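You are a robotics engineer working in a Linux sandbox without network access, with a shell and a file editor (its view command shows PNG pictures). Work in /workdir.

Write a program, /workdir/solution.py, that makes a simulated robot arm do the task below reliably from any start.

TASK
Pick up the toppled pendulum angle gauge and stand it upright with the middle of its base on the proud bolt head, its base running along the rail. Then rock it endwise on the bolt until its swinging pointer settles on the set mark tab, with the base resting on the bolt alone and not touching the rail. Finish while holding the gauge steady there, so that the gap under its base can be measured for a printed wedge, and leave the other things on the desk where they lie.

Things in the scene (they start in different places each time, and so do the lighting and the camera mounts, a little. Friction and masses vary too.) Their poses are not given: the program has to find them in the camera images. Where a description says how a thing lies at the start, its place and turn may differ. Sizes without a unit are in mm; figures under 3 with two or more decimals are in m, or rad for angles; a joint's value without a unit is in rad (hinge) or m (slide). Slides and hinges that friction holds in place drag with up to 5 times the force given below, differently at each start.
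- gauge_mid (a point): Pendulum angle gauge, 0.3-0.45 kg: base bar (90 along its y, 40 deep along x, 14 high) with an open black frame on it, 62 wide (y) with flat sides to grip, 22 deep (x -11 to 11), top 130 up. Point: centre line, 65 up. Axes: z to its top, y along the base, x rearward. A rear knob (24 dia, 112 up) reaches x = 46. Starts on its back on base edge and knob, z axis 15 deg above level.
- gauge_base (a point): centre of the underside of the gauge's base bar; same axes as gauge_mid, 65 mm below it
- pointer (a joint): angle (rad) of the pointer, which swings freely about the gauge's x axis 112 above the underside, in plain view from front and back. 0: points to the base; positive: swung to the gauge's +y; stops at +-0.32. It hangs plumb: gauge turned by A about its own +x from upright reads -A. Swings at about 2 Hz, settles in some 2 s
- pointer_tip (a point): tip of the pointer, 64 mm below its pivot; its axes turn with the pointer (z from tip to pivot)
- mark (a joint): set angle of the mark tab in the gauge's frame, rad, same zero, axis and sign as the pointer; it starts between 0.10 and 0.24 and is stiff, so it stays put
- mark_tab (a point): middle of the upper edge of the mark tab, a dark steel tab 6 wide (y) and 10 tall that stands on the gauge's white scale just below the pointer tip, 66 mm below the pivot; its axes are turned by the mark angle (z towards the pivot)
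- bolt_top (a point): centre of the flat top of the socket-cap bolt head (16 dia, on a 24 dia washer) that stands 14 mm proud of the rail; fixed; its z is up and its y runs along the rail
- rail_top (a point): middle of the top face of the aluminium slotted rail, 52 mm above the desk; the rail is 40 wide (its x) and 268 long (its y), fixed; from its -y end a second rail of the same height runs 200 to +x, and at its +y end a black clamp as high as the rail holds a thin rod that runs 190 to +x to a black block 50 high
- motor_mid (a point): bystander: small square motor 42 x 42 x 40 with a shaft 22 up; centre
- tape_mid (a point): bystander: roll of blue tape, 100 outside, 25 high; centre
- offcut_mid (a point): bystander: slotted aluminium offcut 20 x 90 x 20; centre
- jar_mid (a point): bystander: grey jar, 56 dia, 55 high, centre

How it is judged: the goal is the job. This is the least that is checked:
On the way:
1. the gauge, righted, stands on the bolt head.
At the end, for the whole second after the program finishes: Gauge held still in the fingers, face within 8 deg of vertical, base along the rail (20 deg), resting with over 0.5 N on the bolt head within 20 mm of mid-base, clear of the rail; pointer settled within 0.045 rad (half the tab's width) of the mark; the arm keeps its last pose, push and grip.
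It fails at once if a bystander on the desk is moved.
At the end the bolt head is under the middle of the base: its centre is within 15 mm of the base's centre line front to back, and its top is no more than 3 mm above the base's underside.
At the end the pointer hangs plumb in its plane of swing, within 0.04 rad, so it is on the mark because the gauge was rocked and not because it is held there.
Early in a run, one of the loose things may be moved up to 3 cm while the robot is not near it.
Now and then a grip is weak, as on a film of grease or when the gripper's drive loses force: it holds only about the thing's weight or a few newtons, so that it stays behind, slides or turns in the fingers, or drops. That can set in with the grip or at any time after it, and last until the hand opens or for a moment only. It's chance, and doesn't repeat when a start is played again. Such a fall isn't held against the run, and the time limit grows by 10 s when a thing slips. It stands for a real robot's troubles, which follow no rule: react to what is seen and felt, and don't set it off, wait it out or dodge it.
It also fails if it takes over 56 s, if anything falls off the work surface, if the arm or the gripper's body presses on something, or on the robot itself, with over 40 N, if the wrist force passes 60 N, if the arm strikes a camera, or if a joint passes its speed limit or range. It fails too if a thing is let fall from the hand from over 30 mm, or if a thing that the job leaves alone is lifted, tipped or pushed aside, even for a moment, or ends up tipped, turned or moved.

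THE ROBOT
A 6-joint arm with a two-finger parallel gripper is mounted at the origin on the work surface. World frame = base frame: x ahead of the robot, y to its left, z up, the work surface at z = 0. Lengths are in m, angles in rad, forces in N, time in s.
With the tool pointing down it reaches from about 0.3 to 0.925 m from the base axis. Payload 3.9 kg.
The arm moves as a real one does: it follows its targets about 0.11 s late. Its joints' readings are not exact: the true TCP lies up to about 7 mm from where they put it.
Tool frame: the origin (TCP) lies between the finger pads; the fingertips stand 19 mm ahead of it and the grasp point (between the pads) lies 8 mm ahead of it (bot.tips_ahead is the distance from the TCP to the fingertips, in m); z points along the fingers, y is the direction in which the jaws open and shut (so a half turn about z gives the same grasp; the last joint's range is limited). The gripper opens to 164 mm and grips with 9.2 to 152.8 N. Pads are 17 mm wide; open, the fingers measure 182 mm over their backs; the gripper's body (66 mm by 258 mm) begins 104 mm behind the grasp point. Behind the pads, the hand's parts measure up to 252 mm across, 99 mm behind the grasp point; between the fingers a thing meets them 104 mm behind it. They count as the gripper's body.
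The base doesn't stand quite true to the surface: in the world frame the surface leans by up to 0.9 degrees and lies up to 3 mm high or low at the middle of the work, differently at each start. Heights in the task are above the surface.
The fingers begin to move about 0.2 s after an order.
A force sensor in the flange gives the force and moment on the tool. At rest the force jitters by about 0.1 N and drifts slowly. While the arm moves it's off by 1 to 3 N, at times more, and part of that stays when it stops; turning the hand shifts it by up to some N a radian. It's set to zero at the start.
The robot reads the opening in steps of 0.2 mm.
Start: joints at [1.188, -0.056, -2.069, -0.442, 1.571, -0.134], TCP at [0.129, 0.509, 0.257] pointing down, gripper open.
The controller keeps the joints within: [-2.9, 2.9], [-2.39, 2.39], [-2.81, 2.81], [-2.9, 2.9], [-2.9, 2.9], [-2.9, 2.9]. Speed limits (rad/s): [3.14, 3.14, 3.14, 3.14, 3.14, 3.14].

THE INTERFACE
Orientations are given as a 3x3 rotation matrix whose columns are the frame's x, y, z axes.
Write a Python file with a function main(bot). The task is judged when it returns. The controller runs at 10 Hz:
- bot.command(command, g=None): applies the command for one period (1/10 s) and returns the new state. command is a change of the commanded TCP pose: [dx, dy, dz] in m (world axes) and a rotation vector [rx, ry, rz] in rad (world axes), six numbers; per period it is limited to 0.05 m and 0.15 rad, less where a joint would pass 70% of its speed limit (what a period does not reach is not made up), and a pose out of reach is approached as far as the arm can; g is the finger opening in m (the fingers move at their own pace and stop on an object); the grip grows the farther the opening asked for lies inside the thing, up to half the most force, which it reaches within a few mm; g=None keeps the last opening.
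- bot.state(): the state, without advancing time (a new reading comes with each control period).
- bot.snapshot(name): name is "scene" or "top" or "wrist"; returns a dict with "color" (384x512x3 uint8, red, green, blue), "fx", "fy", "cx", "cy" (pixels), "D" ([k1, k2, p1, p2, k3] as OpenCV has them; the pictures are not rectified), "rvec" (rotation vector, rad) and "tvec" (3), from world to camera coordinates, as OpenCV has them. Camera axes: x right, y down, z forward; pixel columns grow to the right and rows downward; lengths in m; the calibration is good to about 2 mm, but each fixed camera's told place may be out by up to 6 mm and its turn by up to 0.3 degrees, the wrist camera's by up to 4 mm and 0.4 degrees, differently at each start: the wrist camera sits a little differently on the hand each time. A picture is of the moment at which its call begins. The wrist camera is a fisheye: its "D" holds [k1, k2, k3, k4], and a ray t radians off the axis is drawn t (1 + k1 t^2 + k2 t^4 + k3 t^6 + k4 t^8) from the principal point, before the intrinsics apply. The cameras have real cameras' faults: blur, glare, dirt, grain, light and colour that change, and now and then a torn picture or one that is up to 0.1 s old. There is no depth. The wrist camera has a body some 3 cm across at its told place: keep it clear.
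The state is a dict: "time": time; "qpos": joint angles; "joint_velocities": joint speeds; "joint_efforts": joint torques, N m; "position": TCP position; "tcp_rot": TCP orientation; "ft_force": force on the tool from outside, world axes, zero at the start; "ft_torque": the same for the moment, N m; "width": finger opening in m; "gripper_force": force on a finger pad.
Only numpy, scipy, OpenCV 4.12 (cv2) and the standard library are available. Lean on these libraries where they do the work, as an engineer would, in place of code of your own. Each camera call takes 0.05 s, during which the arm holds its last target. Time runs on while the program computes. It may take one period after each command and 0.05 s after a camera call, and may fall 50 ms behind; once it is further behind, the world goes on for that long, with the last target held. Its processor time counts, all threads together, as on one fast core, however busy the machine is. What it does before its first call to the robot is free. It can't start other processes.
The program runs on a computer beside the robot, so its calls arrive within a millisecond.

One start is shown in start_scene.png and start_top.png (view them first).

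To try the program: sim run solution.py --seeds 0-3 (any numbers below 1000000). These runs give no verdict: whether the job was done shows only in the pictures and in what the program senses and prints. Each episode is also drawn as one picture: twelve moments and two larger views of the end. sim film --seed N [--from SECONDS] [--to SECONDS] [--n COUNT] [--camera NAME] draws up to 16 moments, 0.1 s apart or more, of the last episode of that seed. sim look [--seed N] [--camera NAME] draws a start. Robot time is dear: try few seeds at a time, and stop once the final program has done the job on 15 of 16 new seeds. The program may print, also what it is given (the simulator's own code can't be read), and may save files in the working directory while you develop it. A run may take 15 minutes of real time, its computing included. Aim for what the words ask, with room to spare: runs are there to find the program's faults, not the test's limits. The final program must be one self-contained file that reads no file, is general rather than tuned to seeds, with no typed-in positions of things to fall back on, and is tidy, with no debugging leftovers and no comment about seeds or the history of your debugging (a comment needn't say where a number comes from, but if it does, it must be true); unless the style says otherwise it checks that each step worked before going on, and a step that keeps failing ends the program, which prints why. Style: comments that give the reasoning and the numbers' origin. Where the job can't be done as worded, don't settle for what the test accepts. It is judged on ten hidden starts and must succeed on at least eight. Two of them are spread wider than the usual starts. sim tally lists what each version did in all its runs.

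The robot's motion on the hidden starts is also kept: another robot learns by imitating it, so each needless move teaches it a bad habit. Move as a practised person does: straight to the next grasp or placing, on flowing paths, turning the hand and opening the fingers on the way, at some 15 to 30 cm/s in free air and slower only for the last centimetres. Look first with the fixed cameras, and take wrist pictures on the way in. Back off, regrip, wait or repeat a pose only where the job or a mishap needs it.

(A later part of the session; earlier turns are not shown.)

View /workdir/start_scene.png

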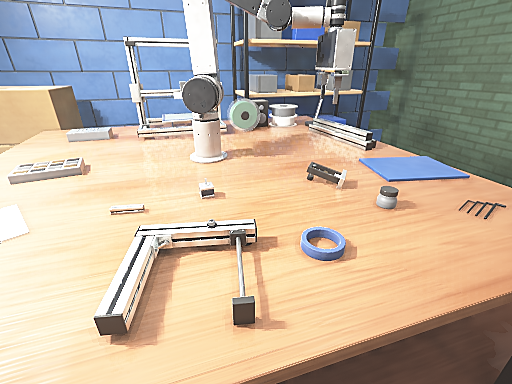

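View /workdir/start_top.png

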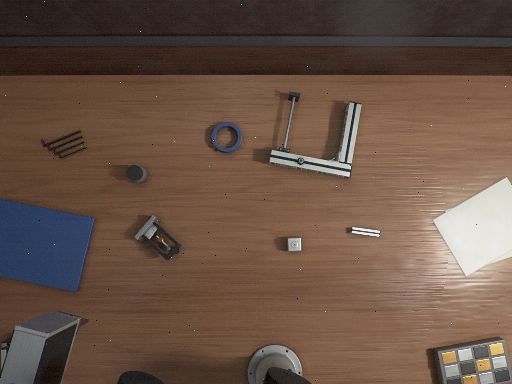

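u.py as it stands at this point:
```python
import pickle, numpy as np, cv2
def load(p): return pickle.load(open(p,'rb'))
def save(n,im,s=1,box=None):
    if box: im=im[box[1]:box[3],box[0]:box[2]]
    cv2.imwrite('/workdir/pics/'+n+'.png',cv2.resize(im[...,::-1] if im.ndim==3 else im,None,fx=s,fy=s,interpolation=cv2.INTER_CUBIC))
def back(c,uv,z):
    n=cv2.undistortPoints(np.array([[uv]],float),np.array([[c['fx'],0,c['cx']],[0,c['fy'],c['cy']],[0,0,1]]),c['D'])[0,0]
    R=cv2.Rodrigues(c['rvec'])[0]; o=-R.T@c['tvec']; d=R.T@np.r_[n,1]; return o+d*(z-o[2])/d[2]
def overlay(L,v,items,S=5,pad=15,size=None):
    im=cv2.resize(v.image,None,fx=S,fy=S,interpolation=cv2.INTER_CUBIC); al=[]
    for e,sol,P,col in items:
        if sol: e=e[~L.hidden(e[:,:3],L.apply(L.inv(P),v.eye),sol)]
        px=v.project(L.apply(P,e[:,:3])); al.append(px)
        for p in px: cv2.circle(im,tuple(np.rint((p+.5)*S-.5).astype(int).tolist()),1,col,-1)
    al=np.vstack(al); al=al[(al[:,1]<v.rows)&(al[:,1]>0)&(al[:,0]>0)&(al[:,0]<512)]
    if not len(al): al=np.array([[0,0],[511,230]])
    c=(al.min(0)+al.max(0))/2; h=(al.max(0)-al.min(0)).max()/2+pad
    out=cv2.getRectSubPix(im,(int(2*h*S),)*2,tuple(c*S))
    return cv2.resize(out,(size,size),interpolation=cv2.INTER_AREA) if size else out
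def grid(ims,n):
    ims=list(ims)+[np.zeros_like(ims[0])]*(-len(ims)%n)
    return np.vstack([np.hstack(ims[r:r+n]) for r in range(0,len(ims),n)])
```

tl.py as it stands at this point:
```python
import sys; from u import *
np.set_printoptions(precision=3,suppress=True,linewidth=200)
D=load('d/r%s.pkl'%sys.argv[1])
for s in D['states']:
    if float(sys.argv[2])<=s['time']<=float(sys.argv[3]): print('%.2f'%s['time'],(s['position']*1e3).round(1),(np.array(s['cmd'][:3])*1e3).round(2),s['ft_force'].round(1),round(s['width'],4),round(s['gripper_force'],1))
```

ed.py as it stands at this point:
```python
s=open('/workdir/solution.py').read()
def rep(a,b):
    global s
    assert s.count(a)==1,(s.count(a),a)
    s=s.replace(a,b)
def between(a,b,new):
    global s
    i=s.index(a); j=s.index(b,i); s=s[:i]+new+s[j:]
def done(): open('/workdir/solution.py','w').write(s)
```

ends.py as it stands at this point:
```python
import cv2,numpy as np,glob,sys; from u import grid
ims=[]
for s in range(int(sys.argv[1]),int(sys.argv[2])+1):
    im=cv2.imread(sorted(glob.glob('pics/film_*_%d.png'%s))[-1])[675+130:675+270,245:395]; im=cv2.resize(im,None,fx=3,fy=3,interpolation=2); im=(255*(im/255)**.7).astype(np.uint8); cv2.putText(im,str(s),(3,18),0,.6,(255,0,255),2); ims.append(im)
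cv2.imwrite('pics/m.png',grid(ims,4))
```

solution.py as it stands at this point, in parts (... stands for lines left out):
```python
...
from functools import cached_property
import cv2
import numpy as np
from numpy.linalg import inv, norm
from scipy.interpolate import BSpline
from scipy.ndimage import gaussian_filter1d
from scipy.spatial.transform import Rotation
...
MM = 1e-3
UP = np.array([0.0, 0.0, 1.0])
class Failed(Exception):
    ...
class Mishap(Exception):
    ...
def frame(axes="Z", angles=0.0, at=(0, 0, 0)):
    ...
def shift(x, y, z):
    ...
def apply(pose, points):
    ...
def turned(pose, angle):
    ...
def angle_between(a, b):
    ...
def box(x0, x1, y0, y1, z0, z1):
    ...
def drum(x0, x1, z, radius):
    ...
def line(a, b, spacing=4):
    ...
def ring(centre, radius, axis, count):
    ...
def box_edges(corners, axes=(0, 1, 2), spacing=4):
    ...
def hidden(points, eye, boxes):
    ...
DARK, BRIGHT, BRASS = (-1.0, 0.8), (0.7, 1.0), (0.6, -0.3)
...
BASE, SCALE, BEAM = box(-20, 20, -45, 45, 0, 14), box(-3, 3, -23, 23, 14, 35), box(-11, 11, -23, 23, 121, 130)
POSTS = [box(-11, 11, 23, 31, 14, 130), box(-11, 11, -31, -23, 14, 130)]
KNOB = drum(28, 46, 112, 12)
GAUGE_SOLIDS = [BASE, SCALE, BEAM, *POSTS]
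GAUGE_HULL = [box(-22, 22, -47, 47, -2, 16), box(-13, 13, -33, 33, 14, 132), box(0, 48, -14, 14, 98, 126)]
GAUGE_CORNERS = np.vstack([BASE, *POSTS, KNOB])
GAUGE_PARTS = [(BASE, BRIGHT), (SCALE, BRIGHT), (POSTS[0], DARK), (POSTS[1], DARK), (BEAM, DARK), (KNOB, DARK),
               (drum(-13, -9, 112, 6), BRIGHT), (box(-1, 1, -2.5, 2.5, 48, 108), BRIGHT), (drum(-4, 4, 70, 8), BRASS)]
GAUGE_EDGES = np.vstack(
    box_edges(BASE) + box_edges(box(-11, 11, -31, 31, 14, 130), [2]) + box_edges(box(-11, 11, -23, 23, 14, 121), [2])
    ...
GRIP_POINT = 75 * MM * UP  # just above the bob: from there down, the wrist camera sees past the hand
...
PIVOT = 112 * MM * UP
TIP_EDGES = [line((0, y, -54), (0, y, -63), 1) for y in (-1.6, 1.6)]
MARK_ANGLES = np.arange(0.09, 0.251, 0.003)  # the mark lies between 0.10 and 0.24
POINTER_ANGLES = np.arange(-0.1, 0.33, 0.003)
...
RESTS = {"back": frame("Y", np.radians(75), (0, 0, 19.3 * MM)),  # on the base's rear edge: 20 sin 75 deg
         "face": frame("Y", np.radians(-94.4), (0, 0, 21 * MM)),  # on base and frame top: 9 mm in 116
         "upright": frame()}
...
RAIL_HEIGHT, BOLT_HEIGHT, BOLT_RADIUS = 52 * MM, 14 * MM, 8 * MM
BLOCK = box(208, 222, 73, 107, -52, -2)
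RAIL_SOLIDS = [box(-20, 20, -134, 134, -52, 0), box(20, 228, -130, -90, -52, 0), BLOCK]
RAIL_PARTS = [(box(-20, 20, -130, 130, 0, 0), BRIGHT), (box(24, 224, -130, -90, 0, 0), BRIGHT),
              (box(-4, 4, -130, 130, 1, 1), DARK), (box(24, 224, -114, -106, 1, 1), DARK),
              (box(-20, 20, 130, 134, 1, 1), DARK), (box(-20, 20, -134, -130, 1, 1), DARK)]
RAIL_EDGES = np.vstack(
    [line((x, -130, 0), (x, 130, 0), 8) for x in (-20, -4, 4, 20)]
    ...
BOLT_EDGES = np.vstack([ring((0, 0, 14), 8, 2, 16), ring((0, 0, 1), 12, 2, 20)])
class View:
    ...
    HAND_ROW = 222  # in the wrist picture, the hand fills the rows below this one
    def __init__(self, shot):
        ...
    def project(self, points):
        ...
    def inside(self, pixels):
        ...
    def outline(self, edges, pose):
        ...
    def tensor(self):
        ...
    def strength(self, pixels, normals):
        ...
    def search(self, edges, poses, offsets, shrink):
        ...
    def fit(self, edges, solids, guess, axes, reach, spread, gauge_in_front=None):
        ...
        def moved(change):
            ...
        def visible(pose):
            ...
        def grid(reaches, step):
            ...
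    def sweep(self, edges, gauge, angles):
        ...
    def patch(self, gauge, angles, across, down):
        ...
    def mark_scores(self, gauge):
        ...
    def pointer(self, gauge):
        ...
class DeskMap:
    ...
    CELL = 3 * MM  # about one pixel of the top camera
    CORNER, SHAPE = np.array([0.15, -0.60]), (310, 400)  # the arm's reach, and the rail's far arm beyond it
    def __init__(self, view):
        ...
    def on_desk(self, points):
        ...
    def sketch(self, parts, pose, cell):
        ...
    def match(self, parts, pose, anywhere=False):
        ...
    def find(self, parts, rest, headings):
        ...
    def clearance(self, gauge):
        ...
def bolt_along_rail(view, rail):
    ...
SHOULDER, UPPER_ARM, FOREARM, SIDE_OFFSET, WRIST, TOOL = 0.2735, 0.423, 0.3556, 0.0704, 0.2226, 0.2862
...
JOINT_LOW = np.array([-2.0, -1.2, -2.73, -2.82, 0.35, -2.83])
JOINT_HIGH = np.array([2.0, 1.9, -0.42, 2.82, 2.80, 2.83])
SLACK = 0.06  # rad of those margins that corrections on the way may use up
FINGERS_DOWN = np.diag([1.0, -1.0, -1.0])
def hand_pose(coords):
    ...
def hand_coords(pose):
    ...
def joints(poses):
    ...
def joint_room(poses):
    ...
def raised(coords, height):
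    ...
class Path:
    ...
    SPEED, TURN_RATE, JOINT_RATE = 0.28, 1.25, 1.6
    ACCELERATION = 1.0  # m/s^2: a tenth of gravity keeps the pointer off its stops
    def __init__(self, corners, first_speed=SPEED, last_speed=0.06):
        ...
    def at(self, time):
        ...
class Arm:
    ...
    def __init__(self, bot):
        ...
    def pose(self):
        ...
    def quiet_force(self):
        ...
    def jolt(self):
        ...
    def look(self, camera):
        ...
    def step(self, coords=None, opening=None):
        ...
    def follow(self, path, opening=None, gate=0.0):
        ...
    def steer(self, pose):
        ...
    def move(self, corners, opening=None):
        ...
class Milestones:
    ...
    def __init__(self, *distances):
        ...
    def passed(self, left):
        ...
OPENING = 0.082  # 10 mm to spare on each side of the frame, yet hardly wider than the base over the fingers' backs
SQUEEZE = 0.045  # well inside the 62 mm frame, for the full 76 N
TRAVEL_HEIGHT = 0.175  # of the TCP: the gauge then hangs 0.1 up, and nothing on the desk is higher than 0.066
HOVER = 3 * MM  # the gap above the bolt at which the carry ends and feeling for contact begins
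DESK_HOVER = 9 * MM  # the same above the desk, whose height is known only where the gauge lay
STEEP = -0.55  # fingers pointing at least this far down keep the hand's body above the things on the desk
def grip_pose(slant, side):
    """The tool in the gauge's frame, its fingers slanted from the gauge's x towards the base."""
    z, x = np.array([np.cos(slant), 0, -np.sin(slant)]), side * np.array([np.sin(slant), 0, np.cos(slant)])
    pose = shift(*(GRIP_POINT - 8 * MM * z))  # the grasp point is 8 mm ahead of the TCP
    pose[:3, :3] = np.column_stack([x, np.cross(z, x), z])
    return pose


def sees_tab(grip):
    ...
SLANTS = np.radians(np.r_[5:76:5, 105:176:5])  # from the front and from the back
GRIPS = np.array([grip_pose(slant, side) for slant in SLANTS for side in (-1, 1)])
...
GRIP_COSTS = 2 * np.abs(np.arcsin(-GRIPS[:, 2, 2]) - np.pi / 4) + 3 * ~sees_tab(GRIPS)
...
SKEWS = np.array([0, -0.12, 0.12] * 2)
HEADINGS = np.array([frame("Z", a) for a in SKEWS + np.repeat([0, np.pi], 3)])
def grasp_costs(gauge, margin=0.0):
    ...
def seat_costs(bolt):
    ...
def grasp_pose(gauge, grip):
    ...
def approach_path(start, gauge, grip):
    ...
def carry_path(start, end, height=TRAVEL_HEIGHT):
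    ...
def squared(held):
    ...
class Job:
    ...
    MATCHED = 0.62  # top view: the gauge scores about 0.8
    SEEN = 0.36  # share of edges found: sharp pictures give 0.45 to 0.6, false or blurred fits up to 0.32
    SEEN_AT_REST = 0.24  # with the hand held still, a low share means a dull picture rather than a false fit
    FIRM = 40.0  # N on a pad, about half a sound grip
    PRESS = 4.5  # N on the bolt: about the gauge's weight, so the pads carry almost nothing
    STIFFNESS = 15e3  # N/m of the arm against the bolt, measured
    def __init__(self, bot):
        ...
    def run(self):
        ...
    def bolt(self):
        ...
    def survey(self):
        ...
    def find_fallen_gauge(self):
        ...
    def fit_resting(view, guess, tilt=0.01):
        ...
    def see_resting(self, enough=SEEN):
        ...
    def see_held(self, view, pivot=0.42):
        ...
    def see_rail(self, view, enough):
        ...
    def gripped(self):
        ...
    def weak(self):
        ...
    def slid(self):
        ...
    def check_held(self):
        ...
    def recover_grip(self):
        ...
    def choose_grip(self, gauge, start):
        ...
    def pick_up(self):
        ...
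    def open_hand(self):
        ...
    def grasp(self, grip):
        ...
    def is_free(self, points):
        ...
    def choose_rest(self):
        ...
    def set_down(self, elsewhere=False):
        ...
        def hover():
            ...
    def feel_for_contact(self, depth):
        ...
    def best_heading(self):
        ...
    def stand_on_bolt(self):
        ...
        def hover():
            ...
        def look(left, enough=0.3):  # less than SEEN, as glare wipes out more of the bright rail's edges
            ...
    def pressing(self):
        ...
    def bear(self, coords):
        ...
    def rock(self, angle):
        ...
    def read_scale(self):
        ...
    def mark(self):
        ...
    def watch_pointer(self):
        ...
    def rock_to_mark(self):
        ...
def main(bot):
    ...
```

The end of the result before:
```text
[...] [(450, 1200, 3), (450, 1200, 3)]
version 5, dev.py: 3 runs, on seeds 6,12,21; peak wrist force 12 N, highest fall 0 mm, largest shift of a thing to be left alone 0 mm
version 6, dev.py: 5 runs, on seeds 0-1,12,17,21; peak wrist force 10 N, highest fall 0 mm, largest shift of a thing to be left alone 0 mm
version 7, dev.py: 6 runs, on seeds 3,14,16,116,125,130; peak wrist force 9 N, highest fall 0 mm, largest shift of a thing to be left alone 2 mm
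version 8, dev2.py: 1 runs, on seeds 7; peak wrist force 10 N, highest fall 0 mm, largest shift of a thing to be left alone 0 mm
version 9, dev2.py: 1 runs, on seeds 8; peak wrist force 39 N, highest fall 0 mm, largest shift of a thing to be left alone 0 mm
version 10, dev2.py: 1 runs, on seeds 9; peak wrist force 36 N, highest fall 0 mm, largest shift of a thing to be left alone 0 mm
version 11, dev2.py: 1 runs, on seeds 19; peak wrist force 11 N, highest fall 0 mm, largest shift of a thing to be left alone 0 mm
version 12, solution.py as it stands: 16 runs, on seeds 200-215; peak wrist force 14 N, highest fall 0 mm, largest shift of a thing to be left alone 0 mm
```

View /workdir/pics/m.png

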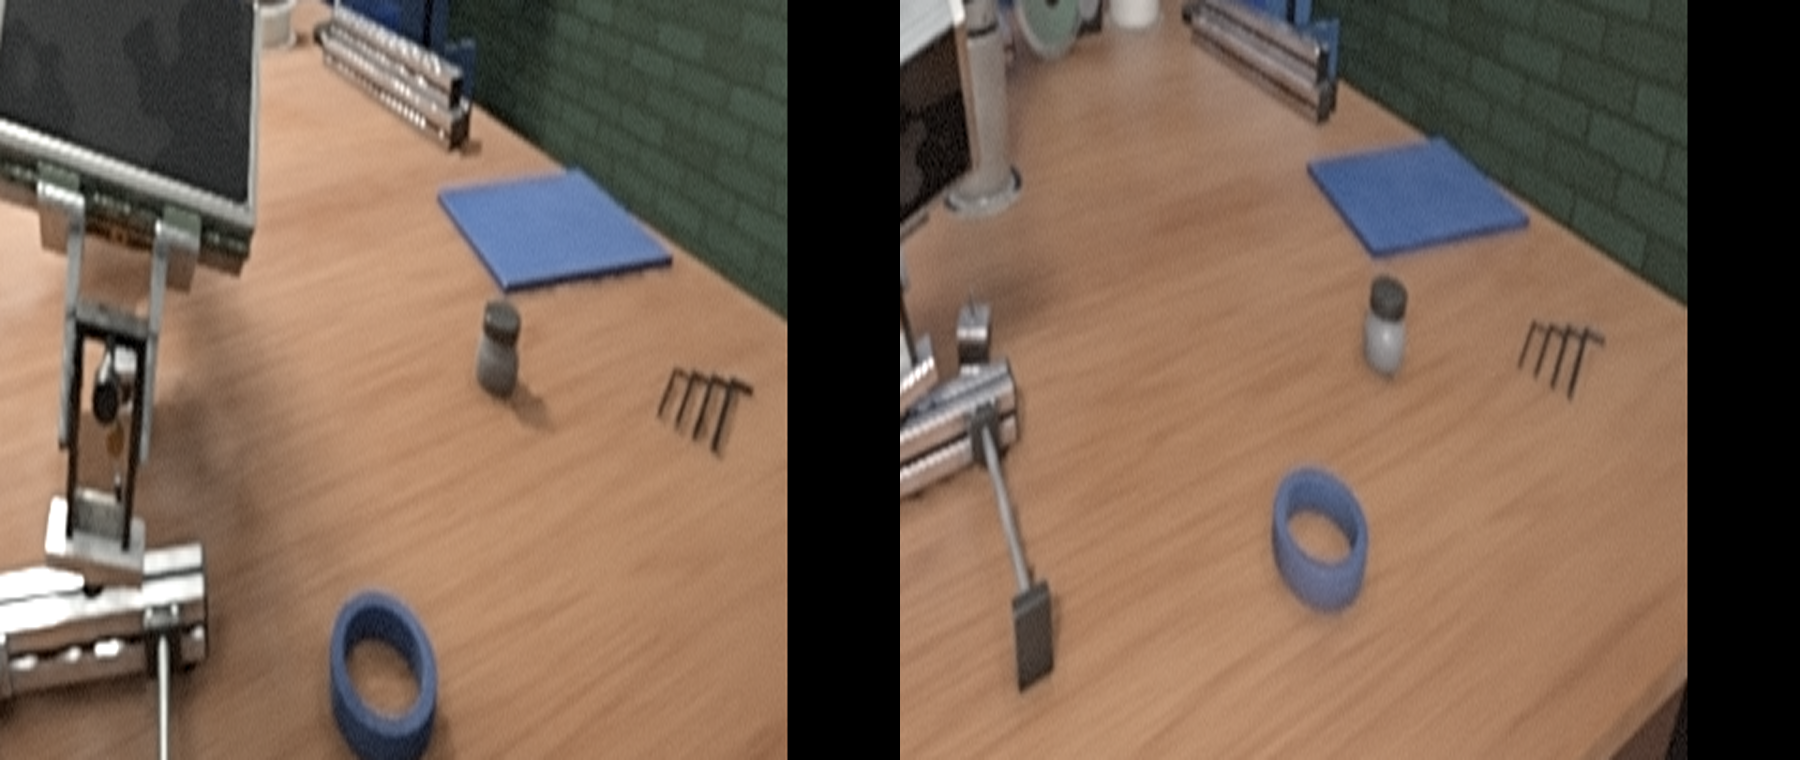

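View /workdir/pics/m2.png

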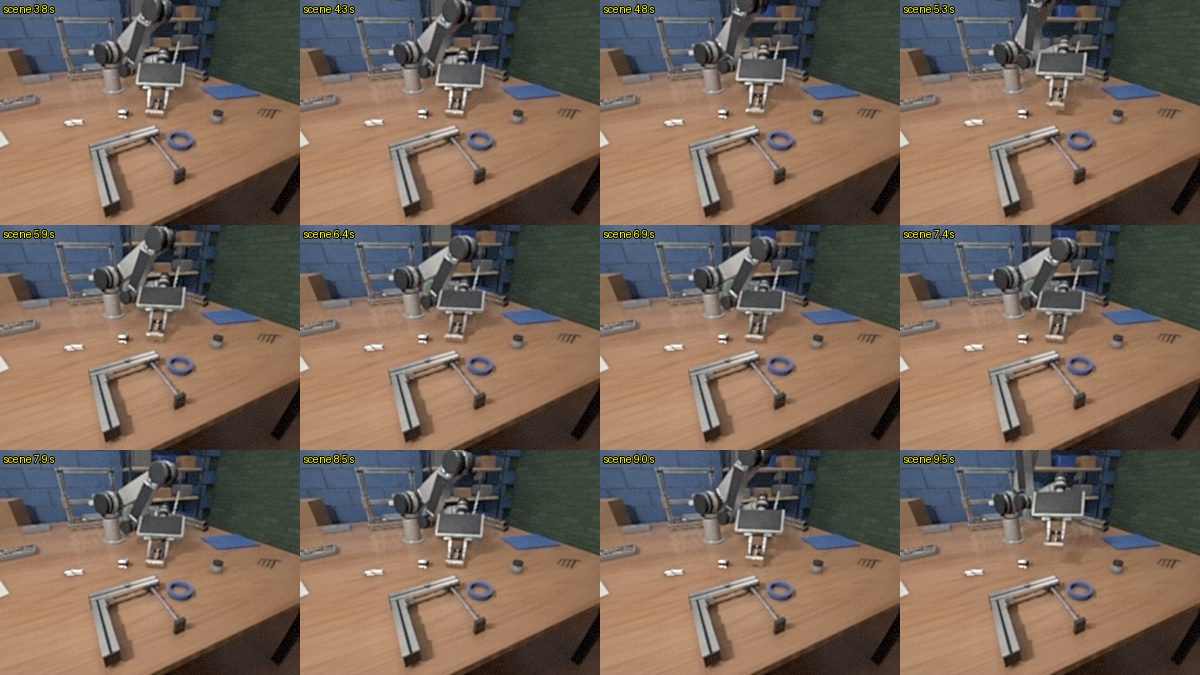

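```bash
cd /workdir; python3 - <<'E'
from solution import *; from u import *
ims=[]
for r in (11,10,12,13,14,15):
    D=load('d/r%d.pkl'%r); W=[o['color'][:250,40:470] for n,o,s in D['shots'] if n=='wrist']
    g=[n for n in D['notes'] if n[0]=='gauge']; print(r,[(n[2][:2,3]*1e3).round().tolist() for n in g[:5]], (DeskMap(View(D['shots'][0][1])).find(GAUGE_PARTS,RESTS['back'],24)[1][:2,3]*1e3).round())
    ims+= [W[1],W[2],W[3],W[4]]
save('m',grid(ims,4))
E
```

View /workdir/pics/m.png

```text
11 [[658.0, 144.0], [660.0, 142.0], [660.0, 141.0], [660.0, 140.0], [657.0, 140.0]] [645. 153.]
10 [[602.0, 216.0], [612.0, 206.0], [613.0, 206.0], [612.0, 206.0], [611.0, 204.0]] [612. 192.]
12 [[464.0, 162.0], [463.0, 159.0], [463.0, 159.0], [463.0, 159.0], [462.0, 159.0]] [447. 165.]
13 [[489.0, 340.0], [488.0, 343.0], [489.0, 344.0], [490.0, 346.0], [490.0, 345.0]] [495. 357.]
14 [[545.0, 214.0], [550.0, 213.0], [551.0, 213.0], [551.0, 213.0], [550.0, 213.0]] [579. 216.]
15 [[524.0, 152.0], [525.0, 151.0], [527.0, 150.0], [526.0, 152.0], [532.0, 153.0]] [516. 183.]
```

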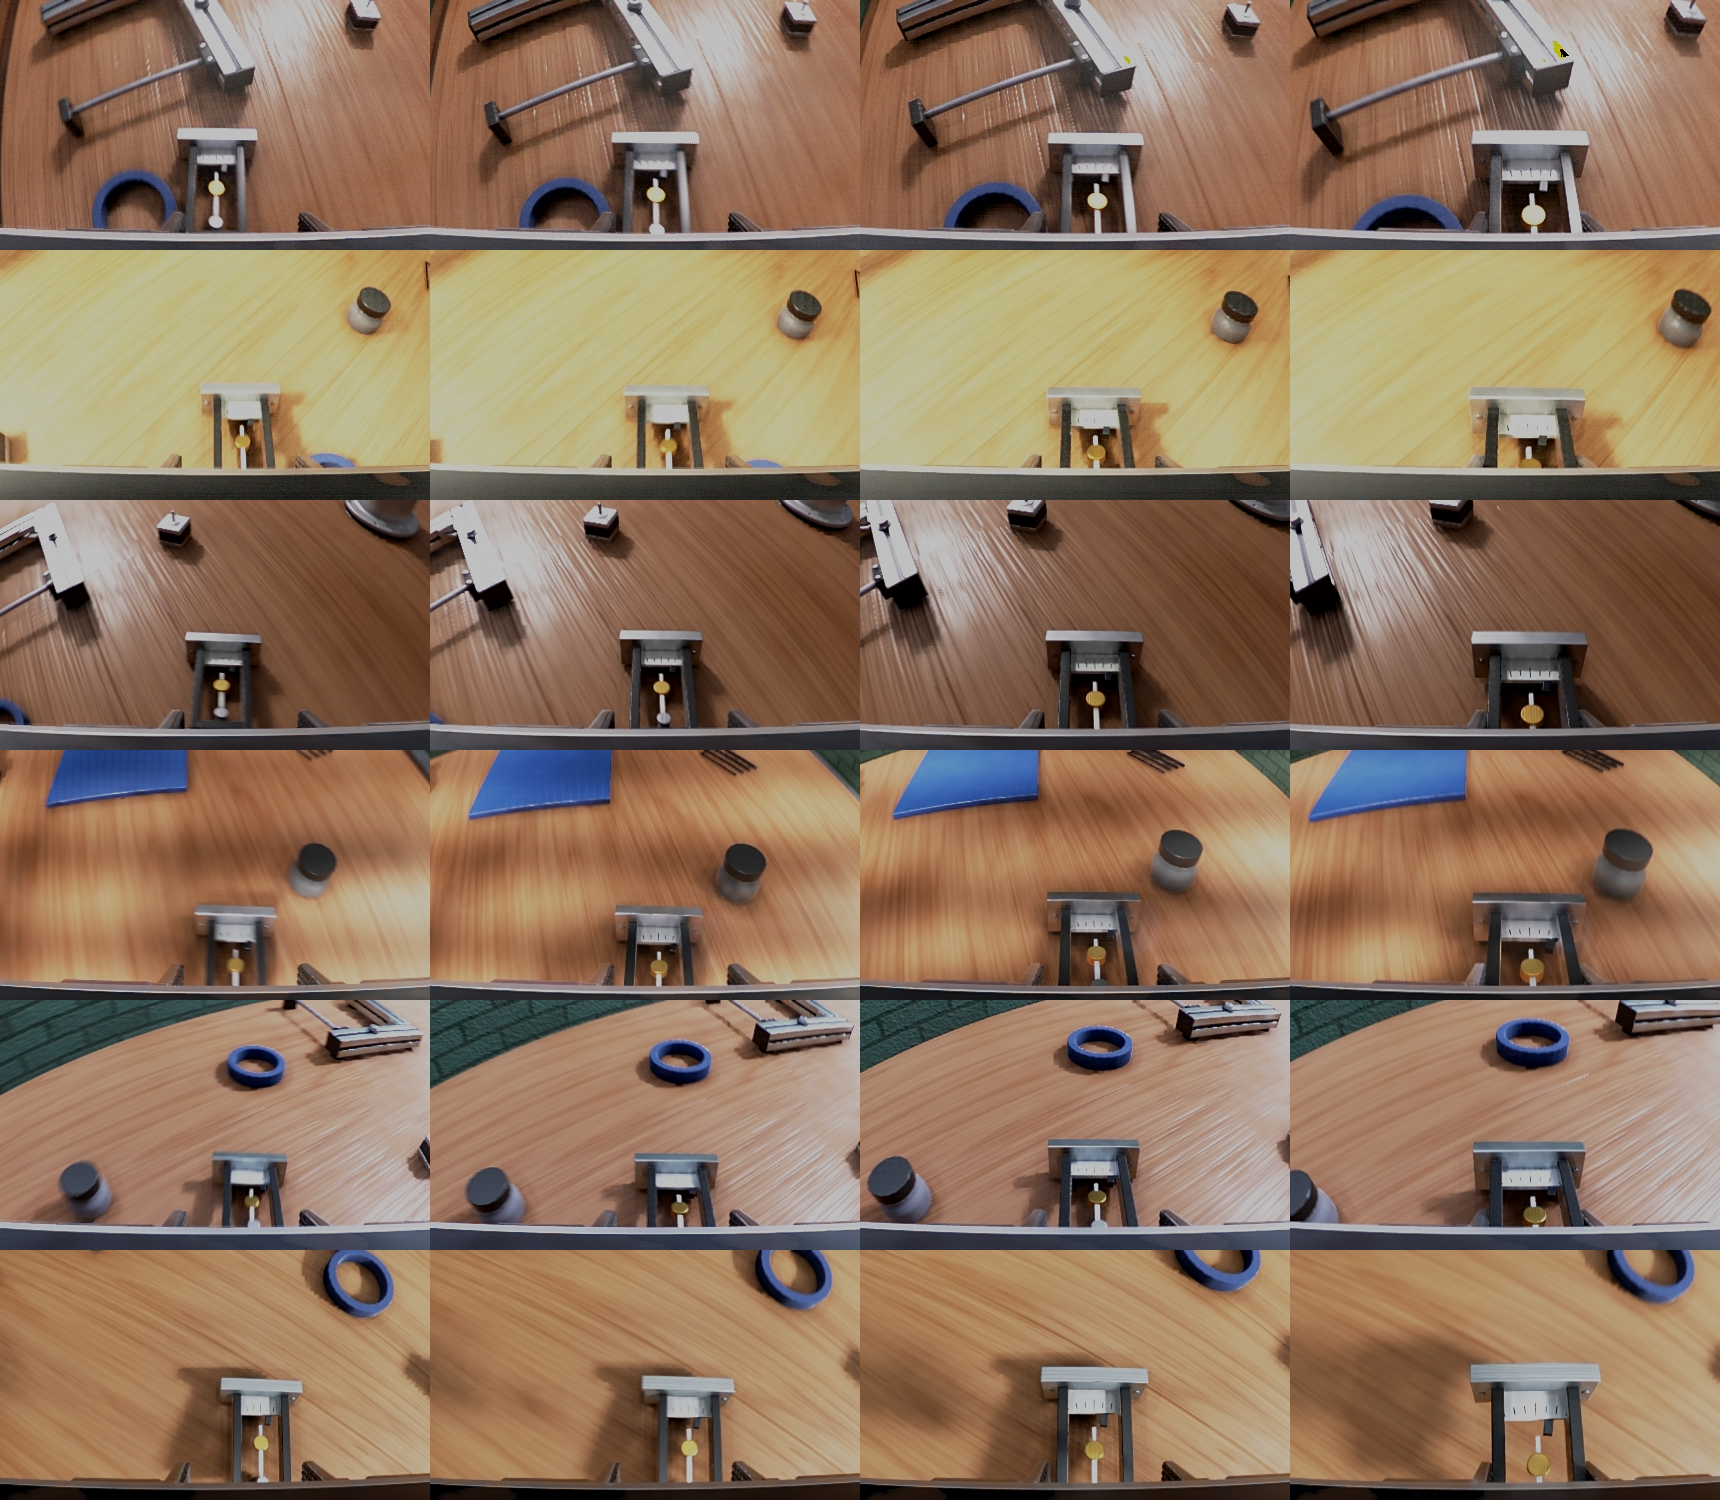

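```bash
cd /workdir; python3 tl.py 11 3.7 5.1; python3 - <<'E'
from ed import *
rep('''    pose = shift(*(GRIP_POINT - 8 * MM * z))  # the grasp point is 8 mm ahead of the TCP
''','''    # The grasp point is 8 mm ahead of the TCP. Stopping 7 mm short still puts most of each pad on the 22 mm deep frame,
    # and keeps the fingertips some 31 mm up: above the 25 mm tape roll, which may lie right beside the frame.
    pose = shift(*(GRIP_POINT - 15 * MM * z))
''')
done()
E
awk 'length>120{print FILENAME": "FNR}' solution.py; cat solution.py dbg.py > dev.py; sim run dev.py --seeds 14,116 | grep -v drawn | cut -c1-260; sim tally | tail -3
```

```text
3.76 [682.8 239.5  77. ] [ -1.41  -6.2  -12.21] [0.6 1.  1.7] 0.082 0.0
3.86 [681.8 234.3  67. ] [-1.11 -4.69 -8.38] [ 1.   0.7 -0.7] 0.082 0.0
3.96 [680.1 229.2  57.8] [-0.99 -4.19 -7.01] [ 0.7  0.4 -0.3] 0.082 0.0
4.06 [679.2 224.9  50.7] [-0.88 -3.7  -5.89] [ 0.5  0.6 -0.5] 0.082 0.0
4.16 [678.3 221.3  44.9] [-0.7  -2.93 -4.49] [-0.4  0.5 -0.1] 0.082 0.0
4.26 [677.7 218.3  40.5] [-0.5  -2.11 -3.15] [-1.   1.8  1.8] 0.082 1.4
4.36 [678.2 216.6  38.7] [-0.12 -0.49 -0.72] [-0.2  2.1  8. ] 0.082 4.1
4.46 [678.3 216.1  38.2] [0. 0. 0.] [-0.4  2.3  8.2] 0.082 4.1
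4.56 [678.3 216.1  38.1] [0. 0. 0.] [-0.4  2.7  7.8] 0.082 3.8
4.66 [678.  215.7  37.6] [0. 0. 0.] [0.2 0.7 0.1] 0.0727 0.0
4.76 [677.3 215.6  36.7] [0. 0. 0.] [0.8 0.8 1.7] 0.0616 76.4
4.86 [677.1 215.5  36.7] [0.   0.   2.72] [1.7 1.4 3. ] 0.0616 76.4
4.96 [675.2 215.2  37.6] [0.   0.   6.47] [-0.4  0.4 -5.3] 0.0616 76.4
5.06 [674.9 215.2  44.6] [-0.   -0.   13.16] [ 0.5 -0.5 -6.2] 0.0616 76.4
seed 14: ran (13.62 s, 0.32 s of it while the program computed)
  peaks (forces smoothed over 0.04 s; joint_speed as a share of its limit): {'wrist_N': 10.54, 'joint_speed': 0.5}
  printed:
    done: mark 0.126 rad, pointer 0.131 rad, 4.9 N on the bolt, bolt at (0.0, -0.1) mm from mid-base
    log 20 0.0 grasp slant 55 low 1 | 4.9 stand_on_bolt  | 8.8 feel_for_contact  | 9.9 watch_pointer  | 10.5 rock 0.113, contact dz -2.6 | 11.7 watch_pointer 
    q r54 g26 g38 g52 g58 g59 g63 g52 g55 r42 g56 r46 g63 r53 g59 r52 g61 g62 g62 g62 g65 g65 g65 g65
    marks 0.123(43) 0.120(51) 0.120(62) 0.120(58) 0.126(40) 0.123(51) 0.126(54) 0.129(56) 0.126(54) 0.129(57) 0.126(57) 0.126(57) 0.129(57) 0.129(57) 0.129(56) 0.129(56) 0.126(56) 0.129(56)
    ptr 0.014 0.011 0.014 0.014 0.131 0.131 0.131 0.131
seed 116: ran (13.82 s, 0.33 s of it while the program computed)
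  peaks (forces smoothed over 0.04 s; joint_speed as a share of its limit): {'wrist_N': 6.77, 'joint_speed': 0.41}
  printed:
    done: mark 0.153 rad, pointer 0.155 rad, 4.5 N on the bolt, bolt at (1.4, -0.2) mm from mid-base
    log 21 0.0 grasp slant 55 low 1 | 4.9 stand_on_bolt  | 8.9 feel_for_contact  | 10.1 watch_pointer  | 10.7 rock 0.163, contact dz -3.0 | 11.9 watch_pointer 
    q r54 g39 g52 g50 g50 g49 g54 g60 g52 r13 g61 r25 g63 r52 g59 r52 g58 g59 g60 g59 g61 g62 g62 g61
    marks 0.117(14) 0.141(56) 0.144(54) 0.147(54) 0.144(60) 0.144(42) 0.150(44) 0.159(29) 0.153(46) 0.153(49) 0.153(48) 0.153(49) 0.153(49) 0.153(48) 0.153(48) 0.153(51) 0.153(51) 0.150(51) 0.150(51)
    ptr -0.013 -0.013 -0.013 -0.013 0.155 0.155 0.155 0.155
2 run
version 12, solution.py: 16 runs, on seeds 200-215; peak wrist force 14 N, highest fall 0 mm, largest shift of a thing to be left alone 0 mm
version 13, dev.py: 2 runs, on seeds 14,116; peak wrist force 10 N, highest fall 0 mm, largest shift of a thing to be left alone 0 mm
The program as it stands hasn't run.
```

```bash
cd /workdir; sim run solution.py --seeds 300-315 | grep -v "drawn\|printed" | cut -c1-200 | sed 's/peaks (.*): //'; sim tally | tail -1; python3 ends.py 300 315
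```

View /workdir/pics/m.png

```text
seed 300: ran (14.07 s, 0.17 s of it while the program computed)
  {'wrist_N': 10.36, 'joint_speed': 0.37}
    done: mark 0.162 rad, pointer 0.164 rad, 5.1 N on the bolt, bolt at (0.6, -0.1) mm from mid-base
seed 301: ran (18.68 s, 0.23 s of it while the program computed)
  {'wrist_N': 9.24, 'joint_speed': 0.51}
    no single grip reaches both gauge and bolt: moving the gauge on the desk first
    done: mark 0.108 rad, pointer 0.110 rad, 4.2 N on the bolt, bolt at (0.4, -0.3) mm from mid-base
seed 302: ran (13.35 s, 0.25 s of it while the program computed)
  {'wrist_N': 12.11, 'joint_speed': 0.58}
    done: mark 0.210 rad, pointer 0.220 rad, 5.7 N on the bolt, bolt at (-0.0, -0.3) mm from mid-base
seed 303: ran (13.32 s, 0.23 s of it while the program computed)
  {'wrist_N': 9.83, 'joint_speed': 0.47}
    done: mark 0.126 rad, pointer 0.128 rad, 5.3 N on the bolt, bolt at (-0.3, -0.3) mm from mid-base
seed 304: ran (13.39 s, 0.34 s of it while the program computed)
  {'wrist_N': 7.41, 'joint_speed': 0.44}
    done: mark 0.132 rad, pointer 0.134 rad, 4.0 N on the bolt, bolt at (0.7, -0.0) mm from mid-base
seed 305: ran (13.25 s, 0.25 s of it while the program computed)
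  {'wrist_N': 12.02, 'joint_speed': 0.41}
    done: mark 0.174 rad, pointer 0.179 rad, 5.0 N on the bolt, bolt at (0.0, -0.2) mm from mid-base
seed 306: ran (12.6 s, 0.2 s of it while the program computed)
  {'wrist_N': 9.76, 'joint_speed': 0.49}
    done: mark 0.210 rad, pointer 0.218 rad, 5.2 N on the bolt, bolt at (0.1, 0.4) mm from mid-base
seed 307: ran (13.67 s, 0.17 s of it while the program computed)
  {'wrist_N': 6.59, 'joint_speed': 0.39}
    done: mark 0.231 rad, pointer 0.223 rad, 4.2 N on the bolt, bolt at (-0.0, -0.3) mm from mid-base
seed 308: ran (13.69 s, 0.19 s of it while the program computed)
  {'wrist_N': 7.38, 'joint_speed': 0.42}
    done: mark 0.183 rad, pointer 0.185 rad, 4.9 N on the bolt, bolt at (0.3, 0.2) mm from mid-base
seed 309: ran (13.65 s, 0.25 s of it while the program computed)
  {'wrist_N': 7.0, 'joint_speed': 0.43}
    done: mark 0.219 rad, pointer 0.220 rad, 5.5 N on the bolt, bolt at (0.1, -0.5) mm from mid-base
seed 310: ran (13.77 s, 0.27 s of it while the program computed)
  {'wrist_N': 11.8, 'joint_speed': 0.51}
    done: mark 0.189 rad, pointer 0.202 rad, 4.7 N on the bolt, bolt at (-0.1, -0.3) mm from mid-base
seed 311: ran (13.01 s, 0.31 s of it while the program computed)
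  {'wrist_N': 7.5, 'joint_speed': 0.56}
    done: mark 0.111 rad, pointer 0.103 rad, 3.7 N on the bolt, bolt at (-0.1, -0.5) mm from mid-base
seed 312: ran (13.63 s, 0.23 s of it while the program computed)
  {'wrist_N': 6.92, 'joint_speed': 0.51}
    done: mark 0.126 rad, pointer 0.116 rad, 4.7 N on the bolt, bolt at (-0.2, -0.3) mm from mid-base
seed 313: ran (12.48 s, 0.18 s of it while the program computed)
  {'wrist_N': 9.84, 'joint_speed': 0.51}
    done: mark 0.171 rad, pointer 0.182 rad, 4.7 N on the bolt, bolt at (0.2, -0.1) mm from mid-base
seed 314: ran (13.49 s, 0.19 s of it while the program computed)
  {'wrist_N': 7.42, 'joint_speed': 0.51}
    done: mark 0.180 rad, pointer 0.185 rad, 5.2 N on the bolt, bolt at (-0.1, 0.0) mm from mid-base
seed 315: ran (15.12 s, 0.23 s of it while the program computed)
  {'wrist_N': 9.41, 'joint_speed': 0.38}
    done: mark 0.231 rad, pointer 0.227 rad, 3.8 N on the bolt, bolt at (0.4, -0.2) mm from mid-base
16 run
version 14, solution.py as it stands: 16 runs, on seeds 300-315; peak wrist force 12 N, highest fall 0 mm, largest shift of a thing to be left alone 0 mm
```

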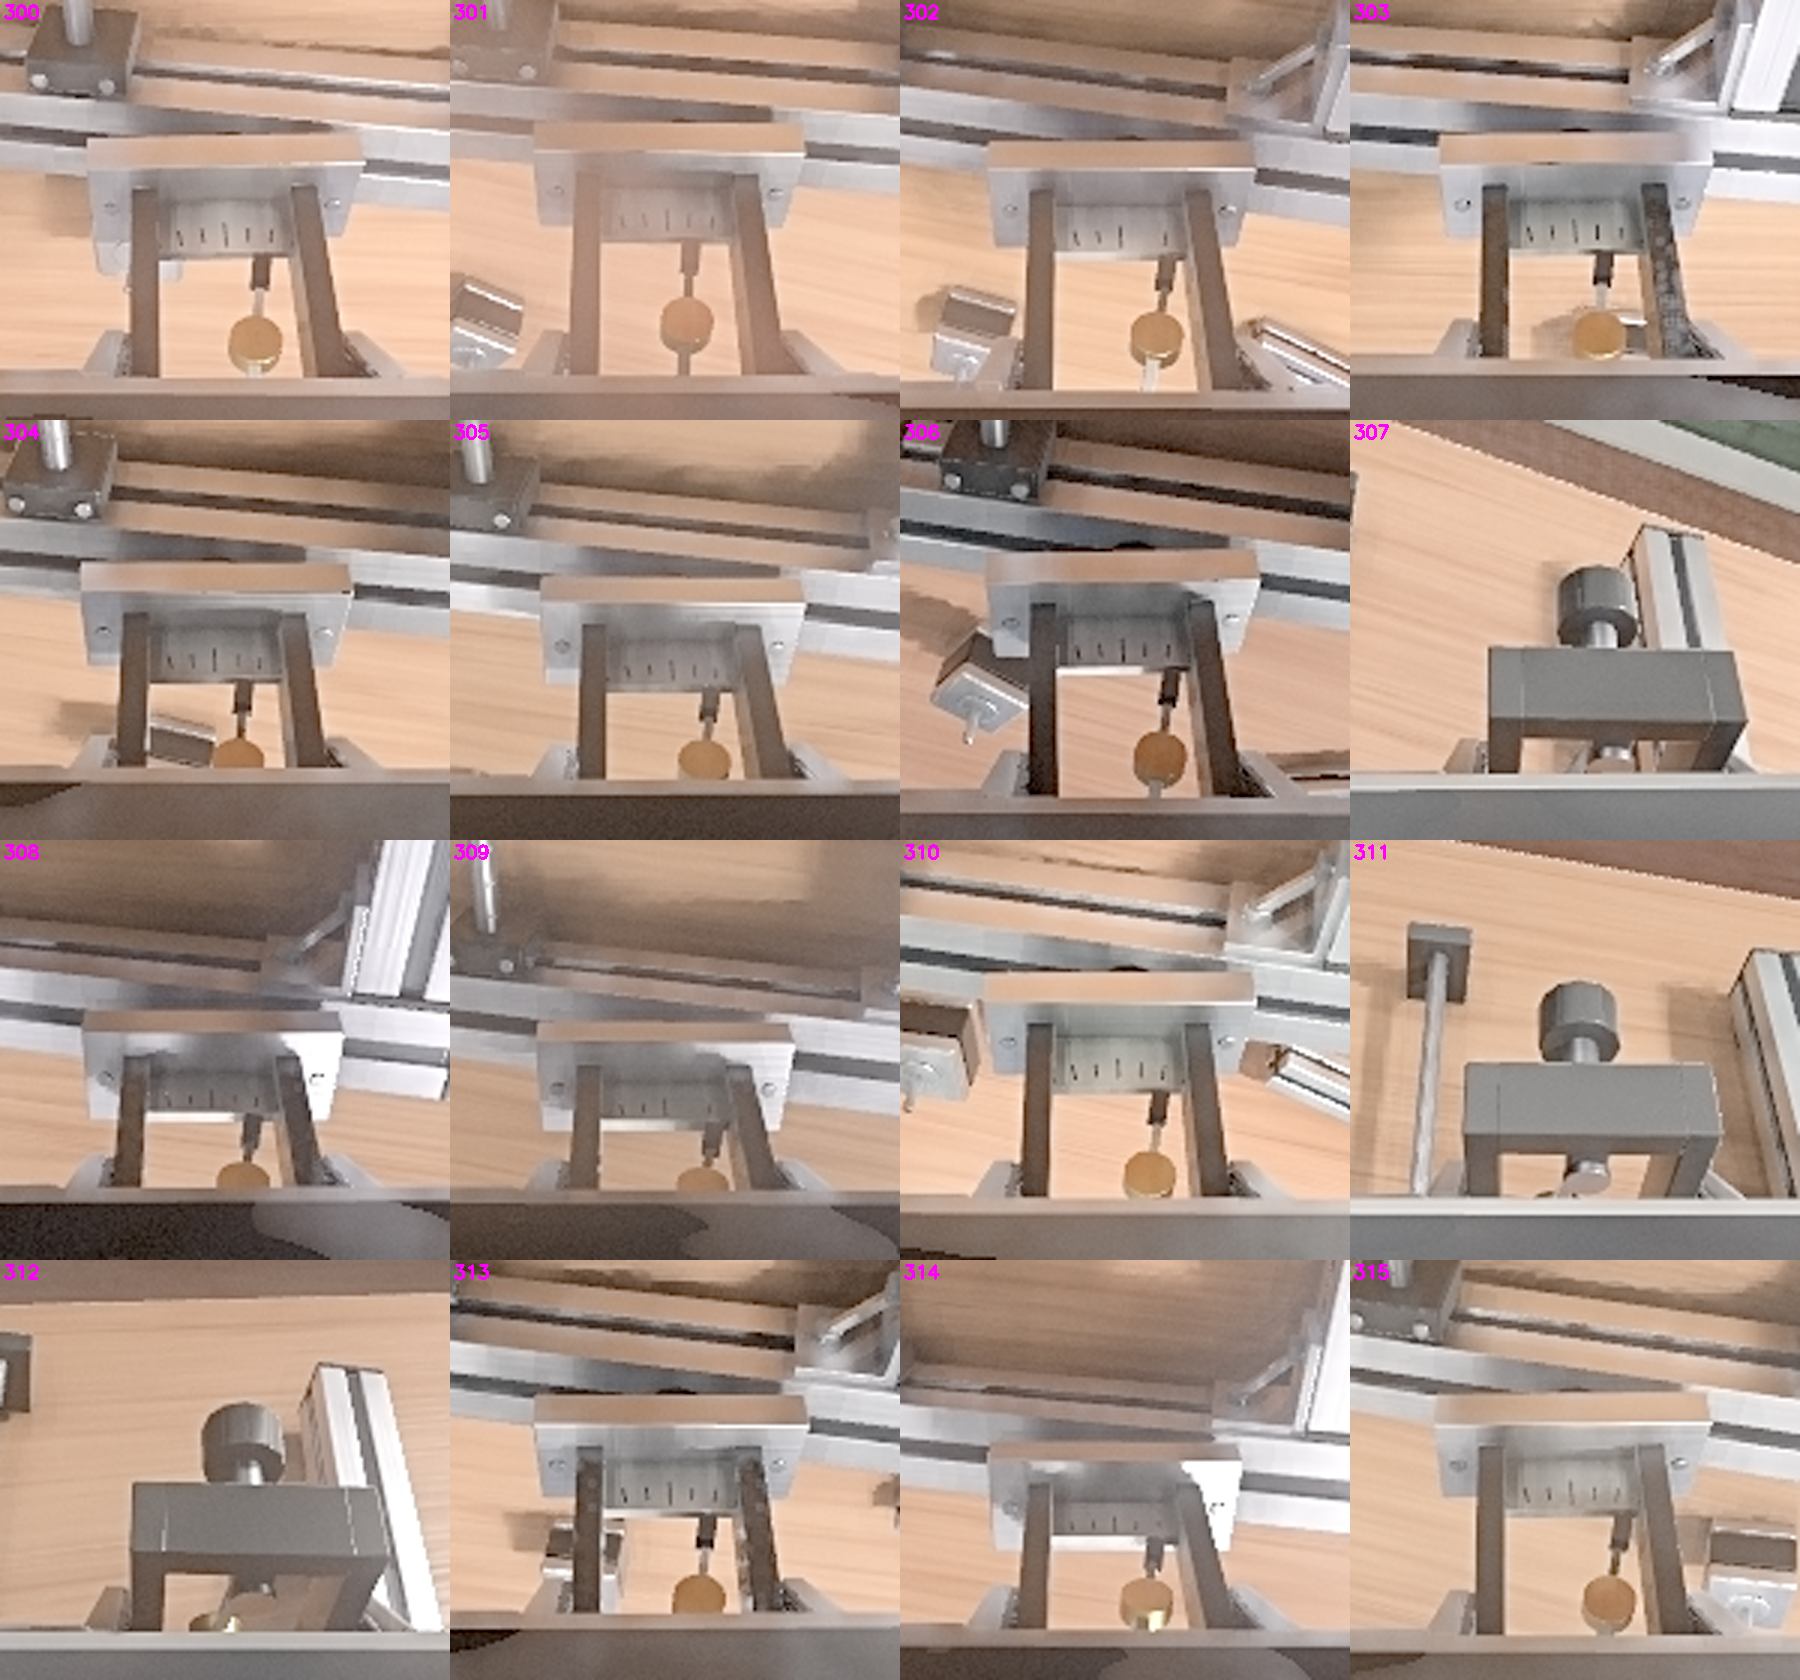

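```bash
cd /workdir; F=""; for p in 307:13.6 311:12.9 312:13.5 315:15.0; do F="$F $(sim film --seed ${p%:*} --from ${p#*:} --to 20 --n 1 --camera scene | sed 's/.*: //')"; done; python3 - $F <<'E'
import cv2,numpy as np,sys
cv2.imwrite('pics/m.png',np.vstack([np.hstack([cv2.resize(cv2.imread(f)[140:320,120:330],None,fx=4.3,fy=4.3,interpolation=2) for f in sys.argv[k:k+2]]) for k in (1,3)]))
E
grep -n -i "seed\|debug\|open(\|pickle" solution.py; python3 - <<'E'
import re,ast
s=open('/workdir/solution.py').read()
names={n.name for n in ast.walk(ast.parse(s)) if isinstance(n,(ast.FunctionDef,ast.ClassDef))}|set(re.findall(r'\b[A-Z_]{3,}\b',s))
print([n for n in names if len(re.findall(r'\b'+n+r'\b',s))<2],len(s.splitlines()))
E
```

View /workdir/pics/m.png

```text
['BORDER_REPLICATE', 'main'] 1147
```

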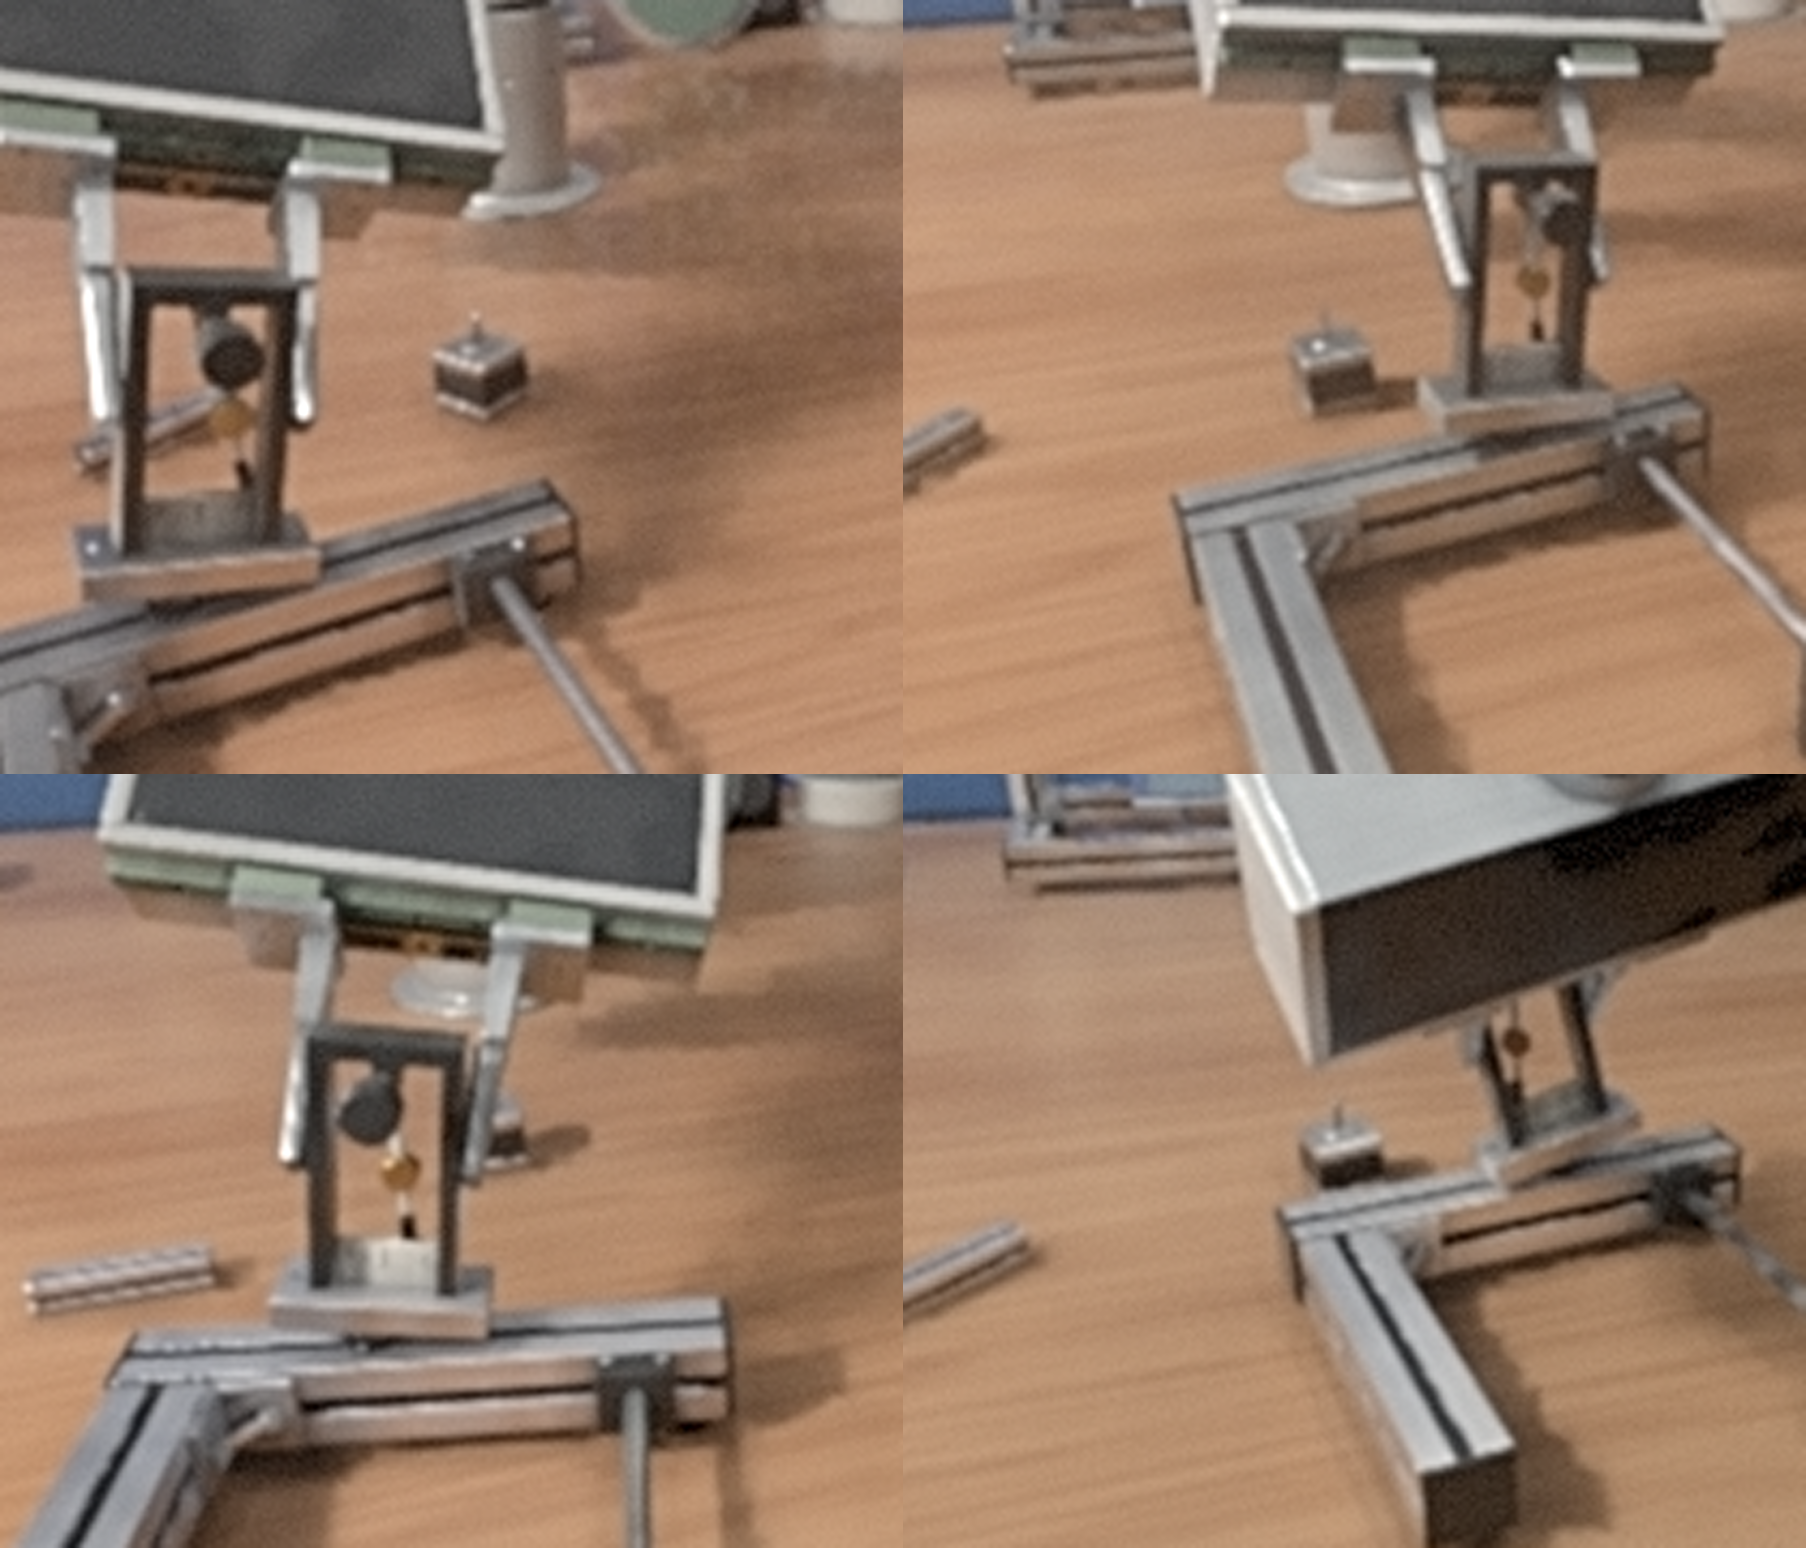

